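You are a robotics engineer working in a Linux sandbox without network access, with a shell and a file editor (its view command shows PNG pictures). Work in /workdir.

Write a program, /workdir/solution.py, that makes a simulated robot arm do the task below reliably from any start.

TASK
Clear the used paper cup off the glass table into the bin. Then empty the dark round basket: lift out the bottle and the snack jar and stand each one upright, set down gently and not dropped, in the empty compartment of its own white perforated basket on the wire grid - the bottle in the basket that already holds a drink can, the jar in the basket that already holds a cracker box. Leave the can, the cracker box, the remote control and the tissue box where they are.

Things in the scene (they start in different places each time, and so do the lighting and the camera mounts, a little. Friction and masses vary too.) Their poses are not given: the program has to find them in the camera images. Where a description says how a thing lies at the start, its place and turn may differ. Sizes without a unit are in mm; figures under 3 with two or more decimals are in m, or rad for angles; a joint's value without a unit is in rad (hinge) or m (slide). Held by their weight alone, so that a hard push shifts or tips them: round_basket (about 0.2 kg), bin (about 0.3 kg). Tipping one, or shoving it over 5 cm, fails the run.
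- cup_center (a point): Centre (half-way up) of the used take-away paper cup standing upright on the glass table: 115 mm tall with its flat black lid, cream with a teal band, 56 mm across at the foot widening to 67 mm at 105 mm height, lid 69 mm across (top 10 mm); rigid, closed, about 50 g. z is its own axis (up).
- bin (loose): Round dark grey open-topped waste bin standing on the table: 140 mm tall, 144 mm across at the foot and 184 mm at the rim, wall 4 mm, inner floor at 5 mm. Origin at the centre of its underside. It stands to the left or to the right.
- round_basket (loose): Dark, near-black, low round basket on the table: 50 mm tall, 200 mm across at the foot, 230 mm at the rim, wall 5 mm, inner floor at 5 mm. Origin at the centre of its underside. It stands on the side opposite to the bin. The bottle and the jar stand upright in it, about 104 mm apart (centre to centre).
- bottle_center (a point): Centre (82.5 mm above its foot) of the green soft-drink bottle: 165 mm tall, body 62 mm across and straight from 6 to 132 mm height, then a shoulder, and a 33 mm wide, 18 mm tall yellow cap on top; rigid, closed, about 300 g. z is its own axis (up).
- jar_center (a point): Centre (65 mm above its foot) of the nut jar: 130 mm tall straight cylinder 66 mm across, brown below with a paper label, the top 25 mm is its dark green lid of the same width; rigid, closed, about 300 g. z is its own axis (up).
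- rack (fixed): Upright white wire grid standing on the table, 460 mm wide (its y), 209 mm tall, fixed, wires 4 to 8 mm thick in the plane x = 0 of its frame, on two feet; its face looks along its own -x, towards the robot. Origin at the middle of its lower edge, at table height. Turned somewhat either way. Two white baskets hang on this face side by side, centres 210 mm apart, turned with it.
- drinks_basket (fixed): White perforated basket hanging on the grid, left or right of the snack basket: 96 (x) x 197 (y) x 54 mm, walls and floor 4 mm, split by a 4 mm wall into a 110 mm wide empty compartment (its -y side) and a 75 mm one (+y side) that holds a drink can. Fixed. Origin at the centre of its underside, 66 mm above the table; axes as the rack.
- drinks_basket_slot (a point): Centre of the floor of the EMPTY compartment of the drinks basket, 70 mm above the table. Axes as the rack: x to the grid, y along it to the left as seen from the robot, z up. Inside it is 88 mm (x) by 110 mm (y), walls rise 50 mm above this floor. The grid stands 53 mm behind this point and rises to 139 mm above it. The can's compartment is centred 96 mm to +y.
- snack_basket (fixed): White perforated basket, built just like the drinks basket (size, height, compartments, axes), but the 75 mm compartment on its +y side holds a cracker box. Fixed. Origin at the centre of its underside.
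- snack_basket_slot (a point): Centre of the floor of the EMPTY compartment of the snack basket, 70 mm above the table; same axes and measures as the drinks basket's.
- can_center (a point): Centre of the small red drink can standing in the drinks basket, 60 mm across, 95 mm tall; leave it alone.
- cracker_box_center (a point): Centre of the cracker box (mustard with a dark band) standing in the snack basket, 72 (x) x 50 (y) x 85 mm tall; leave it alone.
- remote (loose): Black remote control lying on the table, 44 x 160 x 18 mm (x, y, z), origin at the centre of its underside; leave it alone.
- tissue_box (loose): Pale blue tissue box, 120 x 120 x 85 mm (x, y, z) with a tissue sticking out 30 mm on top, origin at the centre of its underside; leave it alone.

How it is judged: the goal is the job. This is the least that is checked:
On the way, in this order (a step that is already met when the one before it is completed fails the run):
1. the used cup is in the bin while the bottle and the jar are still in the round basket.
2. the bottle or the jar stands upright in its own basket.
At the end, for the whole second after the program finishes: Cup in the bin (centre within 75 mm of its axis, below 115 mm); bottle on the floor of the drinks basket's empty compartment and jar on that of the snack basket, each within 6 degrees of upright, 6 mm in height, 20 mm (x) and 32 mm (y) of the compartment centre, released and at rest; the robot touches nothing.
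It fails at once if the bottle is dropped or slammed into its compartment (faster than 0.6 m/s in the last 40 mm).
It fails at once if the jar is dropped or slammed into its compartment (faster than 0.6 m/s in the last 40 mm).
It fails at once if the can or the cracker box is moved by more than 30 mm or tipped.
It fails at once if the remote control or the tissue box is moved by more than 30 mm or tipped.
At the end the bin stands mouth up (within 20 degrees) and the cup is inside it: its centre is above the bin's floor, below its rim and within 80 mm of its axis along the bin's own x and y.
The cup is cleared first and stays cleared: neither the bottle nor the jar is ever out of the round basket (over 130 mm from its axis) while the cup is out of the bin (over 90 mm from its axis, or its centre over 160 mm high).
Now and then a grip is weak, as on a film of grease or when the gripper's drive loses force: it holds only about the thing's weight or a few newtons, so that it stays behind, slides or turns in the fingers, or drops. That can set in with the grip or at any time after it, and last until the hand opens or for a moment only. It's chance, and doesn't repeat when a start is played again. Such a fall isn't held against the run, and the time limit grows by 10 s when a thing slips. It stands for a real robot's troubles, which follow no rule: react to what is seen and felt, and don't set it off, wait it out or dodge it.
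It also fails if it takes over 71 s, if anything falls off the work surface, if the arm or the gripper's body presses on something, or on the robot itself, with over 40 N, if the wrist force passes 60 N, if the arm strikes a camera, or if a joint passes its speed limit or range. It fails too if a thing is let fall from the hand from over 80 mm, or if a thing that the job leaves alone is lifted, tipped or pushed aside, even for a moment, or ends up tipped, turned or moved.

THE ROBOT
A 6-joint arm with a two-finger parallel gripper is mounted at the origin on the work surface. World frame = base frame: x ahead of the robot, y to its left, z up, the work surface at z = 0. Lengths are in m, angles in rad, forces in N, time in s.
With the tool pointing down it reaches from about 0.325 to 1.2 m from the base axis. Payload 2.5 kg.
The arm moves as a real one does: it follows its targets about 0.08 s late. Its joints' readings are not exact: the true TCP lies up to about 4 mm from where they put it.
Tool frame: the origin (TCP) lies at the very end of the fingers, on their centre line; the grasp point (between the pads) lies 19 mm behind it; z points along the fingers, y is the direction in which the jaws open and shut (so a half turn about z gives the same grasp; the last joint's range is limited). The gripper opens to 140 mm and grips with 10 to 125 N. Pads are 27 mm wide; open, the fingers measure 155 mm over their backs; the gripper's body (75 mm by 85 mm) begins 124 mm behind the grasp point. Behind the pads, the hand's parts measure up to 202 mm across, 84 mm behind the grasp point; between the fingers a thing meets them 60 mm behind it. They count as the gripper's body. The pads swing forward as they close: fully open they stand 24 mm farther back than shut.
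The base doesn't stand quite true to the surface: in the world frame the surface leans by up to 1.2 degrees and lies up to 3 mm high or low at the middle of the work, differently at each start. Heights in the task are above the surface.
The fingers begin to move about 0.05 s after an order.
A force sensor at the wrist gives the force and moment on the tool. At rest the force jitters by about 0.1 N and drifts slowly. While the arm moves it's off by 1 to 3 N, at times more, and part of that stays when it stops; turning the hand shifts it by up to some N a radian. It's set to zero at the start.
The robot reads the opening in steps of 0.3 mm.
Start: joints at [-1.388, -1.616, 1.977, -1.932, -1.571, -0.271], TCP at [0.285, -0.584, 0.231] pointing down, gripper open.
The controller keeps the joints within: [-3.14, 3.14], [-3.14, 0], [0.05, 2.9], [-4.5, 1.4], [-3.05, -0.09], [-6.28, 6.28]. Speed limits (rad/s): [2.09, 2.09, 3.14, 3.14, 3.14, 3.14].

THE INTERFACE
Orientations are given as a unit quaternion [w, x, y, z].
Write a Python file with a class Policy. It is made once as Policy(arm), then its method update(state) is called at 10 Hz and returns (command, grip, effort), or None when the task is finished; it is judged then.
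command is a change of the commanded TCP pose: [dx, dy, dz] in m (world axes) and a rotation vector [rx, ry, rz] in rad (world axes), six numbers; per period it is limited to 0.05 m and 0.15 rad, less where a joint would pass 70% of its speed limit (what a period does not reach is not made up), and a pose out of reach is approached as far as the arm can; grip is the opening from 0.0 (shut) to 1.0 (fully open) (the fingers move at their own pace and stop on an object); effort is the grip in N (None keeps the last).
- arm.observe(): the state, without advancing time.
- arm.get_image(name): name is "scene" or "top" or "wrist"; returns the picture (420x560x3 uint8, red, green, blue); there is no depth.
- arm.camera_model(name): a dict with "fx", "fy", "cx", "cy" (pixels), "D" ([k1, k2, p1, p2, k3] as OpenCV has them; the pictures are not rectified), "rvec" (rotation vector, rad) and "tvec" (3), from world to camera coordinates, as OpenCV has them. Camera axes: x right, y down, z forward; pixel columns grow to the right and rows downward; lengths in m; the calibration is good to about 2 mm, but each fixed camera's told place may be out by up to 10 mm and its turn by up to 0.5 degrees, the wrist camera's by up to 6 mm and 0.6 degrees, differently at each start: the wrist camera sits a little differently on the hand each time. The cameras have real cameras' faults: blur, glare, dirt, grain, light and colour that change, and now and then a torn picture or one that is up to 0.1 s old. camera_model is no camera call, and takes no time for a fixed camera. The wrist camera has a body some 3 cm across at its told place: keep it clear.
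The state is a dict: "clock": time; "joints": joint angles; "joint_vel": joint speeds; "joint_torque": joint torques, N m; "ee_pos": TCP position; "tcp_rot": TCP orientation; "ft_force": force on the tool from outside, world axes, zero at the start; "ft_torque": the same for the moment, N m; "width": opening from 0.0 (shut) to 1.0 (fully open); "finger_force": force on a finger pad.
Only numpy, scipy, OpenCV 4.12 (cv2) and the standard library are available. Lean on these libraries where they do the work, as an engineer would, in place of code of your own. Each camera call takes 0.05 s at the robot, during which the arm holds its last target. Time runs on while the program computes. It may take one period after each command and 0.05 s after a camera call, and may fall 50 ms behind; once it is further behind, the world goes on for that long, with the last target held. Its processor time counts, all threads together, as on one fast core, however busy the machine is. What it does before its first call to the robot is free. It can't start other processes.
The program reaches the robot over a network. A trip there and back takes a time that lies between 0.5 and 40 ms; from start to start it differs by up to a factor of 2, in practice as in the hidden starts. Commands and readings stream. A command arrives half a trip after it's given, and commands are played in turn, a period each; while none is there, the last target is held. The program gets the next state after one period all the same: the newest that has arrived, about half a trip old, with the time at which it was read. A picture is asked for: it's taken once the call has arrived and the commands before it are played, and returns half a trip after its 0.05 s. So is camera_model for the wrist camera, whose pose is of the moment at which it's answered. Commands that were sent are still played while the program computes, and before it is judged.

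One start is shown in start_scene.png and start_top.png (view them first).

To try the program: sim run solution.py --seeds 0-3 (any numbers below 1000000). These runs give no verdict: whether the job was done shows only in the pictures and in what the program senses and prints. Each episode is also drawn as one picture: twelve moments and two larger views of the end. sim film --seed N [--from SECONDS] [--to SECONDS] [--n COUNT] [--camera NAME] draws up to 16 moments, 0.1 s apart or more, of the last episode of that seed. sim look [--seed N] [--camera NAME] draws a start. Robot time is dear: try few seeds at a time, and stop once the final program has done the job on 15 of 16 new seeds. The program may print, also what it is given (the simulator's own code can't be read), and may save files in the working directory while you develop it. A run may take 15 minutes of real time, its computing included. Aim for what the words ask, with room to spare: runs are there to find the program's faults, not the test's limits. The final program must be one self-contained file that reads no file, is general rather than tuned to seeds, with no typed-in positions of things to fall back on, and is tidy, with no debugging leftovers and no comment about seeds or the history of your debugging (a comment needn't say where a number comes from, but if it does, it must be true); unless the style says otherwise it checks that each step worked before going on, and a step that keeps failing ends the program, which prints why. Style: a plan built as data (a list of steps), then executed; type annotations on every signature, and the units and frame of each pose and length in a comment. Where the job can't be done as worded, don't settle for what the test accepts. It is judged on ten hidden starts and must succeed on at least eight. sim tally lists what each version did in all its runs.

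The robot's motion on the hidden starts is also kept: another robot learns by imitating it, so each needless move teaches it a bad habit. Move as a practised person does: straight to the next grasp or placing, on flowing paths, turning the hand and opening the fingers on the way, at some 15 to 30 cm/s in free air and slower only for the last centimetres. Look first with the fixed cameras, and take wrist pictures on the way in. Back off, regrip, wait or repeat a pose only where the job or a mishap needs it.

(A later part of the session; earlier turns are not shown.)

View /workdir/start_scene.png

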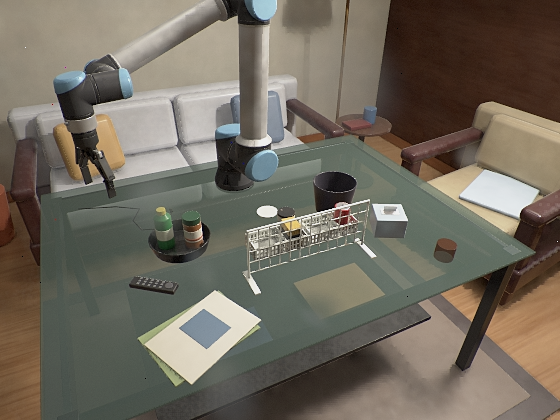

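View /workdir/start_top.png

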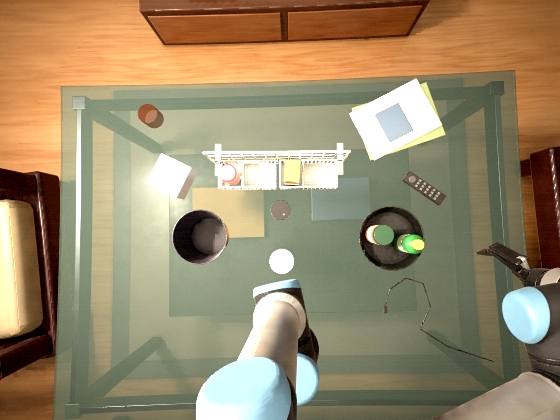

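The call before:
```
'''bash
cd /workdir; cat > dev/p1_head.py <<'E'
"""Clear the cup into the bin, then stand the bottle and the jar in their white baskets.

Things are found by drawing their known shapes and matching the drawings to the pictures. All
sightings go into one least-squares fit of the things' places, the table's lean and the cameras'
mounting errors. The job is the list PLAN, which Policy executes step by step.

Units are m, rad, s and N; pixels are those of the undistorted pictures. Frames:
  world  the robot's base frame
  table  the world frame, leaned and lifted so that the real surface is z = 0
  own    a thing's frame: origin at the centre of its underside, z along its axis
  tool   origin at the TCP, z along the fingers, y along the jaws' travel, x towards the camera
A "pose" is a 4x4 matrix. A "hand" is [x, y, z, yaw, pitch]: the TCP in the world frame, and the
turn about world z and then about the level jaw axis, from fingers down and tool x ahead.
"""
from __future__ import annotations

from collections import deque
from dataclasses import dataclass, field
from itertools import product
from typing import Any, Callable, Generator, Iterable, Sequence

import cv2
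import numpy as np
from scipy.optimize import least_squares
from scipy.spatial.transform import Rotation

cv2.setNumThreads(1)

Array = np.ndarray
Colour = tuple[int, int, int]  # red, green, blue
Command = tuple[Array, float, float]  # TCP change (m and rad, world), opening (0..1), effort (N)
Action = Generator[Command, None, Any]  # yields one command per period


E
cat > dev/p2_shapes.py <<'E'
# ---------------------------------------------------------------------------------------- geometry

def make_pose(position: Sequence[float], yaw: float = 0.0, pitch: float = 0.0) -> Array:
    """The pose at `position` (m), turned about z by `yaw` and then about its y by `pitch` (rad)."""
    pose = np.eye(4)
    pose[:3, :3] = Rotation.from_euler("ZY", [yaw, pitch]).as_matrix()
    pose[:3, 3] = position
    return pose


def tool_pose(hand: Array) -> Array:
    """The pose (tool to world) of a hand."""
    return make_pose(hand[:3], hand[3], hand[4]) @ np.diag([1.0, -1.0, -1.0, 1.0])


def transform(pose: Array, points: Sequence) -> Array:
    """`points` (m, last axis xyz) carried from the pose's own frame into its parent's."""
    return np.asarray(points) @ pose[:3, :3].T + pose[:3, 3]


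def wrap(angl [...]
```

```text
data/s00.pkl 3.40s :rack [1.26 0.65] t:rack 0.73/0.9(1.3,0.0) t:rack 0.69/0.9(2.0,0.3) s:rack 0.71/0.8(-3.7,4.9) s:rack 0.75/0.7(-3.2,3.7) :vote 208.10000610351562 :bott [1.15 0.72 0.  ] :roun [1.19 0.   0.  ] :jar [1.45 0.  ] :bin [1.28 0.   0.   0.  ] t:bott 0.77/1.0(0.5,0.5) t:jar 0.87/1.0(-0.3,-0.1) t:roun 0.76/1.0(-0.4,0.1) t:bin 0.64/1.0(0.6,-1.1) s:bott 0.79/0.5(-0.9,-1.0) s:jar 0.58/1.0(-0.3,-0.4) s:roun 0.80/0.8(-0.4,0.1) s:bin 0.69/0.9(0.1,-0.4) :cup [0.97 0.6  0.19] t:cup 0.63/1.0(-0.1,0.5) s:cup 0.68/0.2(0.1,0.4) w:pad 0.96/0.3(-3.8,3.8) w:pad 0.85/0.4(-2.5,3.4)
    {'rack': array([0.709, 0.054, 0.138]), 'bottle': array([ 0.411, -0.275, -0.   ]), 'round basket': array([ 0.455, -0.295,  0.   ]), 'jar': array([ 0.503, -0.319, -0.   ]), 'bin': array([0.357, 0.281, 0.   ]), 'cup': array([ 0.539,  0.044, -0.   ])} [ 0.003  0.005 -0.001] [-3.273  3.321 -1.772 -1.682 -1.718 -0.08 ]
data/s01.pkl 3.55s :rack [0.63 0.34] t:rack 0.74/0.9(0.8,-0.0) t:rack 0.64/0.9(0.5,-0.1) s:rack 0.50/0.8(-1.7,-6.1) s:rack None :vote 123.83000183105469 :bott [1.11 0.54 0.53] :roun [1.09 0.   0.  ] :jar [1.06 0.47 0.3  0.  ] :bin [1.33 0.   0.   0.  ] t:bott 0.58/1.0(0.2,-1.4) t:jar 0.59/1.0(0.9,-1.9) t:roun 0.73/1.0(0.2,0.1) t:bin 0.63/1.0(0.6,0.1) s:bott 0.57/1.0(0.0,-1.4) s:jar 0.56/0.7(-0.1,-0.9) s:roun 0.68/0.4(0.0,-0.8) s:bin 0.70/1.0(-0.1,0.8) :cup [1.28 0.55 0.19 0.18] t:cup 0.82/1.0(0.9,0.5) s:cup 0.51/0.8(-0.8,0.0) w:pad 0.98/0.3(0.5,4.5) w:pad 0.94/0.4(2.2,3.7)
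    {'rack': array([0.699, 0.1  , 0.027]), 'bottle': array([0.34 , 0.359, 0.   ]), 'round basket': array([0.39 , 0.373, 0.   ]), 'jar': array([0.44 , 0.395, 0.   ]), 'bin': array([ 0.493, -0.284,  0.   ]), 'cup': array([ 0.534, -0.099, -0.   ])} [0.01  0.001 0.002] [ 1.33   3.751 -2.176 -1.839  0.664 -1.449]
data/s02.pkl 3.64s :rack [1.12 0.47] t:rack 0.73/0.9(0.6,0.2) t:rack 0.72/0.9(0.1,-0.2) s:rack 0.55/0.8(-0.4,-2.7) s:rack 0.53/0.8(-0.9,-3.2) :vote 218.3699951171875 :bott [1.16 0.63 0.  ] :roun [0.94 0.23 0.22] :jar [1.2  0.21 0.  ] :bin [1.26 0.58 0.   0.  ] t:bott 0.72/1.0(-1.0,-0.5) t:jar 0.62/1.0(0.2,-1.0) t:roun 0.73/1.0(0.5,0.5) t:bin 0.58/1.0(-0.6,2.2) s:bott 0.66/0.6(-0.1,-0.7) s:jar 0.57/1.0(-0.0,0.2) s:roun 0.72/0.3(-0.1,0.4) s:bin 0.67/1.0(0.5,1.1) :cup [0.92 0.56 0.4  0.13] t:cup 0.62/1.0(-0.4,-0.1) s:cup 0.54/0.3(0.8,0.9) w:pad 0.73/0.3(1.0,4.4) w:pad 0.83/0.4(1.8,4.8)
    {'rack': array([ 0.72 ,  0.038, -0.054]), 'bottle': array([0.512, 0.316, 0.   ]), 'round basket': array([ 0.463,  0.293, -0.   ]), 'jar': array([ 0.416,  0.274, -0.   ]), 'bin': array([ 0.337, -0.344, -0.   ]), 'cup': array([ 0.537, -0.039, -0.   ])} [ 0.015 -0.005  0.001] [ 1.249  4.611 -0.944 -1.945  0.915  0.579]
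data/s03.pkl 3.59s :rack [1.1  0.41] t:rack 0.76/0.9(-0.7,1.2) t:rack 0.74/0.9(-0.3,0.8) s:rack 0.48/0.8(-0.2,-3.6) s:rack 0.48/0.8(-0.3,-3.2) :vote 209.83999633789062 :bott [1.15 0.6  0.  ] :roun [1.06 0.26] :jar [1.17 0.53] :bin [1.42 0.36 0.   0.  ] t:bott 0.68/1.0(-0.9,-1.6) t:jar 0.61/1.0(-0.4,-0.9) t:roun 0.72/1.0(-0.3,-0.9) t:bin 0.63/1.0(-0.4,-0.8) s:bott 0.60/0.9(-0.0,-1.3) s:jar 0.56/1.0(-0.8,-1.1) s:roun 0.80/0.4(-0.2,-0.6) s:bin 0.79/1.0(-0.7,-0.6) :cup [0.95 0.56 0.28 0.25] t:cup 0.68/1.0(0.2,0.4) s:cup 0.59/0.2(0.7,0.7) w:pad 0.98/0.3(0.7,-0.6) w:pad 0.87/0.4(0.1,-1.5)
    {'rack': array([ 0.7  ,  0.069, -0.005]), 'bottle': array([ 0.404,  0.334, -0.   ]), 'round basket': array([0.354, 0.31 , 0.   ]), 'jar': array([0.309, 0.293, 0.   ]), 'bin': array([ 0.355, -0.284,  0.   ]), 'cup': array([0.535, 0.06 , 0.   ])} [0.002 0.009 0.001] [ 0.608 -0.917  0.75   0.57   0.118 -1.546]
data/s04.pkl 4.15s :rack [1.06 0.84] t:rack 0.71/0.9(1.0,1.2) t:rack 0.62/0.9(0.5,0.3) s:rack 0.53/0.8(-0.4,-0.5) s:rack 0.46/0.7(-0.2,-0.1) :vote -132.27000427246094 :bott [1.35 0.72 0.26] :roun [1.11 0.   0.  ] :jar [1.47 0.  ] :bin [1.19 0.53 0.   0.  ] t:bott 0.75/1.0(0.0,-0.1) t:jar 0.85/1.0(0.3,0.0) t:roun 0.75/0.9(-0.4,1.7) t:bin 0.66/1.0(-0.7,-1.4) s:bott 0.67/1.0(1.2,1.1) s:jar 0.62/1.0(0.6,1.4) s:roun 0.75/0.7(0.7,0.1) s:bin 0.62/0.7(1.1,2.6) :cup [1.09 0.31 0.26] t:cup 0.72/1.0(-0.0,0.0) s:cup 0.47/0.6(0.7,0.3) w:pad 0.76/0.3(-1.0,2.5) w:pad 0.90/0.4(1.5,1.5)
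    {'rack': array([0.696, 0.064, 0.119]), 'bottle': array([ 0.448, -0.413, -0.   ]), 'round basket': array([ 0.443, -0.363,  0.   ]), 'jar': array([ 0.434, -0.309, -0.   ]), 'bin': array([0.441, 0.155, 0.   ]), 'cup': array([ 0.492, -0.043, -0.   ])} [ 0.001 -0.008  0.   ] [ 0.209  1.336 -3.286 -0.961  0.009 -1.667]
data/s05.pkl 4.10s :rack [1.08 1.08] t:rack 0.61/0.9(-1.7,1.7) t:rack 0.55/0.9(-1.5,-1.0) s:rack 0.70/0.8(-0.2,-0.7) s:rack 0.69/0.7(0.8,-0.8) :vote 92.47000122070312 :bott [1.22 0.7  0.  ] :roun [1.03 0.15 0.  ] :jar [1.4 0.4 0.  0. ] :bin [1.34 0.   0.   0.  ] t:bott 0.68/1.0(-0.9,-0.1) t:jar 0.84/1.0(-1.4,-0.3) t:roun 0.74/0.9(-1.7,1.4) t:bin 0.69/1.0(0.4,-0.0) s:bott 0.61/1.0(-1.0,0.8) s:jar 0.56/1.0(-0.1,0.6) s:roun 0.73/0.7(-0.6,0.3) s:bin 0.66/1.0(-1.3,-0.4) :cup [1.16 0.59 0.39 0.08] t:cup 0.85/1.0(0.4,0.0) s:cup 0.46/0.4(-0.2,0.1) w:pad 0.58/0.3(1.0,-1.8) w:pad 0.84/0.4(2.2,-3.0)
    {'rack': array([ 0.711, -0.001,  0.051]), 'bottle': array([ 0.399, -0.433,  0.   ]), 'round basket': array([ 0.424, -0.388,  0.   ]), 'jar': array([ 0.461, -0.348, -0.   ]), 'bin': array([0.341, 0.261, 0.   ]), 'cup': array([0.504, 0.019, 0.   ])} [ 0.011 -0.001 -0.   ] [ 1.696 -2.783 -1.681  1.197  0.823 -2.4  ]
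data/s06.pkl 4.76s :rack [1.   0.94] t:rack 0.76/0.9(0.1,0.2) t:rack 0.68/0.9(0.0,0.5) s:rack 0.42/0.8(0.3,-0.2) s:rack 0.38/0.7(0.4,-0.7) :vote 198.24000549316406 :bott [0.89 0.5  0.06] :roun [0.92] :jar [1.08 0.35 0.16] :bin [1.43 0.   0.   0.  ] t:bott 0.68/1.0(0.1,-0.7) t:jar 0.65/1.0(-0.3,-0.6) t:roun 0.73/0.8(0.5,-0.1) t:bin 0.64/1.0(-0.2,0.9) s:bott 0.47/0.4(-0.2,0.2) s:jar 0.56/0.6(0.3,0.1) s:roun 0.70/0.2(1.3,0.4) s:bin 0.78/1.0(-0.1,-0.4) :cup [0.75 0.54 0.17] t:cup 0.59/1.0(-0.6,2.7) s:cup 0.29/0.3(-0.7,-0.4) w:pad 0.95/0.3(0.0,3.0) w:pad 0.90/0.4(3.3,1.8)
    {'rack': array([0.694, 0.086, 0.083]), 'bottle': array([ 0.518,  0.371, -0.   ]), 'round basket': array([ 0.494,  0.32 , -0.   ]), 'jar': array([0.468, 0.275, 0.   ]), 'bin': array([ 0.409, -0.303, -0.   ]), 'cup': array([ 0.53 , -0.038,  0.   ])} [0.002 0.    0.   ] [ 1.553  1.518 -4.41  -1.097  0.808 -2.047]
data/s07.pkl 4.68s :rack [1.2  0.48] t:rack 0.75/0.9(-0.6,-1.2) t:rack 0.77/0.9(-0.8,-0.6) s:rack 0.53/0.8(3.1,3.6) s:rack 0.52/0.8(3.1,3.4) :vote 187.17999267578125 :bott [1.21 0.38 0.  ] :roun [1.15 0.18 0.  ] :jar [0.99] :bin [1.42 0.   0.   0.  ] t:bott 0.78/1.0(-1.4,0.1) t:jar 0.62/1.0(-0.1,-0.0) t:roun 0.73/0.9(0.3,0.6) t:bin 0.66/1.0(-0.3,-0.1) s:bott 0.46/1.0(-0.6,-0.1) s:jar 0.60/0.4(-1.0,0.8) s:roun 0.69/0.6(-1.9,0.8) s:bin 0.76/1.0(0.8,0.1) :cup [0.89 0.33] t:cup 0.70/1.0(0.1,-1.5) s:cup 0.44/0.2(0.8,1.8) w:pad 0.62/0.3(-1.9,2.2) w:pad 0.86/0.4(-0.5,3.2)
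    {'rack': array([ 0.635, -0.065, -0.15 ]), 'bottle': array([ 0.552,  0.316, -0.   ]), 'round basket': array([0.517, 0.352, 0.   ]), 'jar': array([0.479, 0.394, 0.   ]), 'bin': array([ 0.351, -0.376, -0.   ]), 'cup': array([ 0.457, -0.072, -0.   ])} [-0.002  0.001 -0.   ] [-1.44   2.392 -1.772 -1.349 -0.5    1.882]
data/s08.pkl 4.81s :rack [0.67 0.  ] t:rack 0.19/0.9(1.3,-2.5) t:rack None s:rack 0.66/0.8(-1.1,-0.3) s:rack 0.67/0.7(-0.0,0.1) :vote -71.25 :bott [0.99 0.63 0.55] :roun [1.21 0.   0.  ] :jar [1.28 0.14 0.  ] :bin [1.06 0.5  0.   0.  ] t:bott 0.54/1.0(0.4,-1.8) t:jar 0.76/1.0(-0.2,-1.8) t:roun 0.73/1.0(0.3,-1.0) t:bin 0.54/1.0(0.1,-1.1) s:bott 0.68/0.8(-1.3,-2.3) s:jar 0.52/1.0(-0.4,-2.4) s:roun 0.78/0.8(-0.9,-2.0) s:bin 0.67/0.6(-0.7,-0.6) :cup [1.   0.24] t:cup 0.56/1.0(0.3,-0.7) s:cup 0.53/0.7(0.1,0.1) w:pad 0.94/0.3(1.1,1.7) w:pad 0.89/0.4(4.0,1.0)
    {'rack': array([0.715, 0.059, 0.121]), 'bottle': array([ 0.422, -0.243, -0.   ]), 'round basket': array([ 0.459, -0.283,  0.   ]), 'jar': array([ 0.497, -0.318,  0.   ]), 'bin': array([0.457, 0.23 , 0.   ]), 'cup': array([ 0.486, -0.005, -0.   ])} [-0.007  0.001  0.001] [ 2.404  0.615 -3.929 -0.607  1.344 -1.503]
data/s09.pkl 4.89s :rack [0.99 0.43] t:rack 0.67/0.9(-1.5,1.0) t:rack 0.66/0.9(-1.3,-1.4) s:rack 0.57/0.8(2.8,-4.2) s:rack 0.49/0.8(4.0,-3.8) :vote 187.0399932861328 :bott [1.35 0.71 0.  ] :roun [1.13 0.   0.  ] :jar [1.42 0.07 0.   0.  ] :bin [1.39 0.   0.   0.  ] t:bott 0.83/1.0(-0.5,0.0) t:jar 0.89/1.0(0.3,-0.6) t:roun 0.73/1.0(-0.5,0.3) t:bin 0.70/1.0(1.5,-0.8) s:bott 0.60/1.0(0.5,-0.0) s:jar 0.53/1.0(-0.1,0.4) s:roun 0.81/0.7(-0.0,0.2) s:bin 0.79/0.8(0.4,0.7) :cup [0.9  0.57] t:cup 0.68/1.0(-0.7,0.7) s:cup 0.53/0.2(0.8,0.6) w:pad 0.66/0.3(-1.6,2.6) w:pad 0.96/0.4(-0.1,1.4)
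    {'rack': array([ 0.71 , -0.007, -0.134]), 'bottle': array([ 0.401, -0.383, -0.   ]), 'round basket': array([ 0.442, -0.35 , -0.   ]), 'jar': array([ 0.481, -0.316, -0.   ]), 'bin': array([0.429, 0.319, 0.   ]), 'cup': array([ 0.546, -0.009, -0.   ])} [ 0.004 -0.005  0.001] [-0.763  1.597 -1.925 -1.009 -0.69  -1.738]
data/s10.pkl 5.58s :rack [1.14 1.01] t:rack 0.74/0.9(-1.1,0.5) t:rack 0.72/0.9(-1.0,0.2) s:rack 0.54/0.8(4.3,-0.7) s:rack 0.50/0.8(3.7,-1.2) :vote 121.12999725341797 :bott [0.97 0.57 0.51] :roun [0.82 0.18] :jar [1.03 0.34 0.33 0.15] :bin [1.37 0.   0.   0.  ] t:bott 0.67/1.0(-0.1,-0.6) t:jar 0.59/1.0(-0.4,-1.3) t:roun 0.76/0.8(-0.3,-0.1) t:bin 0.62/1.0(-0.7,0.1) s:bott 0.67/0.3(-0.1,-0.4) s:jar 0.56/0.6(0.5,-0.3) s:roun 0.65/0.2(1.0,0.3) s:bin 0.75/1.0(0.1,0.2) :cup [1.26 0.55 0.43 0.11] t:cup 0.73/1.0(0.8,-0.2) s:cup 0.60/0.8(0.5,0.2) w:pad 0.50/0.3(-3.2,6.5) w:pad 0.87/0.4(-3.9,2.5)
    {'rack': array([0.716, 0.024, 0.001]), 'bottle': array([ 0.578,  0.276, -0.   ]), 'round basket': array([0.53 , 0.247, 0.   ]), 'jar': array([0.49, 0.22, 0.  ]), 'bin': array([ 0.352, -0.41 , -0.   ]), 'cup': array([ 0.505, -0.146,  0.   ])} [ 0.007  0.001 -0.   ] [-3.031  4.388  0.948 -1.718 -2.501 -4.168]
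data/s11.pkl 5.51s :rack [0.76 0.08] t:rack 0.25/0.9(-1.0,-1.1) t:rack 0.11/0.9(4.1,-0.7) s:rack 0.67/0.8(-0.4,1.0) s:rack 0.64/0.8(-0.9,1.0) :vote 68.05000305175781 :bott [0.84 0.49 0.4 ] :roun [0.66 0.  ] :jar [0.8  0.23 0.21 0.21] :bin [1.24 0.   0.   0.  ] t:bott 0.47/1.0(-0.9,-0.2) t:jar 0.32/1.0(-1.2,-0.5) t:roun 0.38/0.9(-1.2,0.5) t:bin 0.58/1.0(-2.6,0.8) s:bott 0.60/0.6(-0.6,0.8) s:jar 0.61/0.6(-0.5,1.1) s:roun 0.72/0.4(-0.8,0.8) s:bin 0.65/1.0(0.4,-0.2) :cup [0.66 0.58 0.38 0.  ] t:cup 0.42/1.0(0.3,-0.5) s:cup 0.50/0.2(-0.2,1.3) w:pad 0.82/0.3(2.1,4.5) w:pad 0.81/0.4(2.1,4.4)
    {'rack': array([ 0.675,  0.041, -0.046]), 'bottle': array([ 0.545,  0.396, -0.   ]), 'round basket': array([0.497, 0.375, 0.   ]), 'jar': array([ 0.445,  0.37 , -0.   ]), 'bin': array([ 0.413, -0.354, -0.   ]), 'cup': array([0.502, 0.051, 0.   ])} [-0.002  0.    -0.   ] [ 2.205  4.696  0.105 -1.862  1.178 -0.385]
data/s12.pkl 5.42s :rack [1.17 1.05] t:rack 0.67/0.9(-1.8,1.1) t:rack 0.52/0.9(-1.9,2.6) s:rack 0.73/0.8(0.7,1.3) s:rack 0.76/0.8(-0.8,1.0) :vote -125.68000030517578 :bott [1.33 0.79 0.  ] :roun [1.14 0.  ] :jar [1.51 0.52 0.4 ] :bin [1.29 0.53 0.   0.  ] t:bott 0.73/1.0(0.4,-0.9) t:jar 0.84/1.0(-0.1,0.4) t:roun 0.81/1.0(-0.2,0.7) t:bin 0.67/1.0(-0.4,1.9) s:bott 0.69/1.0(-0.1,0.7) s:jar 0.67/1.0(0.1,-0.4) s:roun 0.76/0.7(-0.4,0.2) s:bin 0.62/1.0(-0.6,1.6) :cup [0.89 0.55 0.43 0.2 ] t:cup 0.63/1.0(1.5,0.3) s:cup 0.60/0.2(-1.2,0.9) w:pad 0.96/0.3(-2.2,0.6) w:pad 0.78/0.4(2.3,0.6)
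    {'rack': array([ 0.7  ,  0.035, -0.137]), 'bottle': array([ 0.459, -0.333, -0.   ]), 'round basket': array([ 0.495, -0.293,  0.   ]), 'jar': array([ 0.532, -0.257, -0.   ]), 'bin': array([ 0.338,  0.361, -0.   ]), 'cup': array([0.535, 0.067, 0.   ])} [-0.009 -0.008 -0.001] [-0.286 -0.485 -6.191 -0.055  0.012 -0.159]
data/s13.pkl 5.95s :rack [1.25 0.58] t:rack 0.72/0.9(-1.3,-1.6) t:rack 0.62/0.9(-1.6,-2.1) s:rack 0.72/0.8(-0.1,-0.0) s:rack 0.69/0.7(0.2,0.2) :vote -116.13999938964844 :bott [1.25 0.69 0.  ] :roun [1.06 0.16] :jar [1.47 0.   0.  ] :bin [1.11 0.49 0.45 0.37] t:bott 0.71/1.0(0.2,0.4) t:jar 0.81/1.0(0.7,-0.8) t:roun 0.68/0.9(-0.4,0.9) t:bin 0.58/1.0(0.5,-1.8) s:bott 0.61/1.0(0.7,-0.6) s:jar 0.66/1.0(0.3,0.1) s:roun 0.80/0.7(0.8,-0.7) s:bin 0.67/0.6(0.6,1.7) :cup [0.85 0.54 0.16 0.16] t:cup 0.48/1.0(0.1,-1.1) s:cup 0.54/0.5(0.5,0.6) w:pad 1.00/0.3(1.8,1.6) w:pad 0.93/0.4(5.0,1.8)
    {'rack': array([0.683, 0.032, 0.071]), 'bottle': array([ 0.354, -0.331,  0.   ]), 'round basket': array([ 0.378, -0.283,  0.   ]), 'jar': array([ 0.407, -0.239, -0.   ]), 'bin': array([ 0.446,  0.222, -0.   ]), 'cup': array([ 0.464,  0.044, -0.   ])} [-0.004 -0.     0.001] [ 3.138  0.899 -4.285 -0.774  1.894 -0.232]
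data/s14.pkl 5.93s :rack [1.29 1.26] t:rack 0.66/0.9(0.0,-0.5) t:rack 0.76/0.9(-0.1,-0.0) s:rack 0.72/0.8(-1.1,-1.1) s:rack 0.73/0.7(-1.0,-1.2) :vote 200.6699981689453 :bott [1.32 0.58 0.  ] :roun [1.11 0.   0.  ] :jar [1.42 0.  ] :bin [1.29 0.54 0.   0.  ] t:bott 0.85/1.0(0.1,0.2) t:jar 0.92/1.0(0.0,0.0) t:roun 0.82/0.9(0.8,-0.5) t:bin 0.69/1.0(-1.0,0.8) s:bott 0.58/1.0(-0.2,-1.0) s:jar 0.69/0.5(0.1,0.1) s:roun 0.76/0.7(-0.4,1.0) s:bin 0.68/0.8(1.0,1.0) :cup [1.05 0.56] t:cup 0.81/1.0(0.5,0.0) s:cup 0.52/0.2(-0.9,1.0) w:pad 0.94/0.3(0.3,3.9) w:pad 0.80/0.4(2.2,3.0)
    {'rack': array([ 0.699, -0.012,  0.057]), 'bottle': array([ 0.559, -0.305,  0.   ]), 'round basket': array([ 0.517, -0.277,  0.   ]), 'jar': array([ 0.474, -0.247, -0.   ]), 'bin': array([0.387, 0.296, 0.   ]), 'cup': array([0.532, 0.022, 0.   ])} [-0.007 -0.006  0.001] [ 1.214  3.013 -2.489 -1.632  0.61  -1.511]
data/s15.pkl 5.57s :rack [1.19 1.11] t:rack 0.65/0.9(1.5,-0.0) t:rack 0.68/0.9(1.6,-0.0) s:rack 0.69/0.8(-1.7,1.9) s:rack 0.64/0.7(-1.2,0.7) :vote -113.02999877929688 :bott [1.15 0.71 0.  ] :roun [0.95 0.24 0.  ] :jar [1.32 0.42 0.  ] :bin [1.31 0.   0.   0.  ] t:bott 0.71/1.0(-0.4,-1.1) t:jar 0.71/1.0(0.9,-0.8) t:roun 0.72/1.0(-0.2,0.6) t:bin 0.67/1.0(-1.2,-0.4) s:bott 0.66/0.6(0.8,-0.6) s:jar 0.64/0.9(0.1,0.0) s:roun 0.70/0.3(1.2,-0.1) s:bin 0.67/0.9(2.1,1.5) :cup [1.13 0.56] t:cup 0.58/1.0(0.5,-0.5) s:cup 0.62/0.8(0.1,0.2) w:pad 1.01/0.3(-6.1,1.8) w:pad 0.89/0.4(-2.2,2.2)
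    {'rack': array([ 0.721, -0.015,  0.081]), 'bottle': array([ 0.491,  0.298, -0.   ]), 'round basket': array([ 0.44 ,  0.287, -0.   ]), 'jar': array([0.393, 0.272, 0.   ]), 'bin': array([ 0.479, -0.223, -0.   ]), 'cup': array([ 0.454,  0.103, -0.   ])} [ 0.014 -0.002 -0.   ] [-4.6    1.018 -5.342 -0.868 -1.802  1.106]
data/s16.pkl 5.95s :rack [0.63 0.49] t:rack 0.66/0.9(4.8,2.6) t:rack 0.44/0.9(4.4,2.3) s:rack 0.70/0.8(0.6,0.1) s:rack 0.71/0.8(0.1,0.8) :vote -93.22000122070312 :bott [1.22 0.68 0.21] :roun [1.01 0.  ] :jar [1.43 0.23 0.   0.  ] :bin [1.16 0.48 0.   0.  ] t:bott 0.66/1.0(0.5,-0.7) t:jar 0.82/1.0(0.1,0.1) t:roun 0.75/0.9(-0.1,0.6) t:bin 0.64/1.0(-0.3,0.9) s:bott 0.64/1.0(0.9,-0.4) s:jar 0.61/1.0(0.9,-0.6) s:roun 0.72/0.7(1.0,-0.4) s:bin 0.60/0.8(0.4,0.5) :cup [0.98 0.5  0.46 0.16] t:cup 0.70/1.0(0.1,-0.8) s:cup 0.35/0.7(0.5,1.0) w:pad 0.72/0.3(-1.7,4.9) w:pad 0.79/0.4(1.4,4.6)
    {'rack': array([ 0.678,  0.071, -0.108]), 'bottle': array([ 0.309, -0.367, -0.   ]), 'round basket': array([ 0.331, -0.319,  0.   ]), 'jar': array([ 0.36 , -0.272,  0.   ]), 'bin': array([ 0.368,  0.314, -0.   ]), 'cup': array([ 0.483, -0.105, -0.   ])} [-0.007  0.     0.   ] [-0.346  4.097 -4.122 -2.036 -0.142 -0.354]
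data/s17.pkl 5.91s :rack [1.06 0.93] t:rack 0.80/0.9(-1.1,1.0) t:rack 0.66/0.9(-1.1,0.4) s:rack 0.50/0.8(0.1,2.1) s:rack 0.42/0.7(0.8,0.8) :vote -77.22000122070312 :bott [1.17 0.35 0.32] :roun [0.63 0.18] :jar [1.01 0.21 0.  ] :bin [1.5  0.74 0.   0.  ] t:bott 0.63/1.0(-0.5,-0.5) t:jar 0.56/1.0(-0.1,-0.6) t:roun 0.72/0.9(-0.6,0.5) t:bin 0.66/1.0(-2.9,0.8) s:bott 0.66/0.8(-0.2,-0.5) s:jar 0.63/0.5(-1.0,-0.3) s:roun 0.66/0.2(0.3,0.2) s:bin 0.84/1.0(0.2,1.2) :cup [1.39 0.32 0.23] t:cup 0.79/1.0(0.1,0.6) s:cup 0.60/1.0(0.1,-0.3) w:pad 0.84/0.3(-2.2,-1.0) w:pad 0.94/0.4(1.8,-0.1)
    {'rack': array([0.648, 0.048, 0.126]), 'bottle': array([0.367, 0.257, 0.   ]), 'round basket': array([0.39 , 0.303, 0.   ]), 'jar': array([ 0.409,  0.357, -0.   ]), 'bin': array([ 0.327, -0.359, -0.   ]), 'cup': array([ 0.398, -0.204,  0.   ])} [ 0.016 -0.004 -0.001] [-0.614 -1.516 -5.501  0.493  0.035  1.379]
data/s18.pkl 5.98s :rack [0.72 0.  ] t:rack 0.18/0.9(1.8,2.5) t:rack 0.05/0.9(5.2,-6.4) s:rack 0.70/0.8(-0.3,-0.2) s:rack 0.62/0.7(0.1,-0.1) :vote 64.12999725341797 :bott [1.1  0.53 0.34] :roun [1.23 0.  ] :jar [1.33 0.1  0.  ] :bin [1.15 0.   0.   0.  ] t:bott 0.64/1.0(1.1,0.8) t:jar 0.85/1.0(0.2,-0.0) t:roun 0.72/1.0(0.3,1.4) t:bin 0.65/1.0(-0.2,0.8) s:bott 0.60/1.0(0.1,0.9) s:jar 0.60/0.7(1.1,2.0) s:roun 0.76/0.8(0.1,1.4) s:bin 0.62/0.7(2.4,1.2) :cup [1.13 0.61 0.18 0.  ] t:cup 0.74/1.0(0.9,0.6) s:cup 0.60/0.4(-0.3,-0.1) w:pad 0.50/0.3(-1.1,5.2) w:pad 0.81/0.4(3.0,5.2)
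    {'rack': array([0.709, 0.124, 0.126]), 'bottle': array([ 0.49, -0.36, -0.  ]), 'round basket': array([ 0.438, -0.373, -0.   ]), 'jar': array([ 0.387, -0.383,  0.   ]), 'bin': array([ 0.447,  0.314, -0.   ]), 'cup': array([ 0.522,  0.089, -0.   ])} [ 0.    -0.003 -0.001] [ 0.573  4.285 -5.505 -2.126  0.578  0.129]
data/s19.pkl 5.70s :rack [0.65 0.45] t:rack 0.74/0.9(1.1,-1.0) t:rack 0.70/0.9(1.1,-0.5) s:rack 0.55/0.8(-4.9,-2.4) s:rack 0.55/0.7(-4.7,-3.2) :vote 217.3800048828125 :bott [1.36 0.55 0.  ] :roun [1.21 0.   0.  ] :jar [1.34 0.13 0.  ] :bin [1.44 0.65 0.   0.  ] t:bott 0.85/1.0(-0.7,-1.2) t:jar 0.90/1.0(-0.1,0.3) t:roun 0.72/1.0(-0.0,0.3) t:bin 0.69/1.0(-0.0,-0.1) s:bott 0.60/1.0(0.3,0.2) s:jar 0.59/0.5(-0.2,0.6) s:roun 0.75/0.8(-1.3,0.6) s:bin 0.76/1.0(1.3,0.5) :cup [1.09 0.54 0.36] t:cup 0.78/1.0(-1.7,-0.6) s:cup 0.47/0.4(1.0,0.3) w:pad 0.61/0.3(-3.7,2.9) w:pad 0.85/0.4(-1.9,2.4)
    {'rack': array([0.669, 0.07 , 0.086]), 'bottle': array([ 0.465, -0.377,  0.   ]), 'round basket': array([ 0.414, -0.386, -0.   ]), 'jar': array([ 0.367, -0.401,  0.   ]), 'bin': array([ 0.295,  0.32 , -0.   ]), 'cup': array([ 0.494, -0.067, -0.   ])} [ 0.003 -0.007  0.001] [-2.9    2.236 -2.306 -1.323 -1.607 -0.442]
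```

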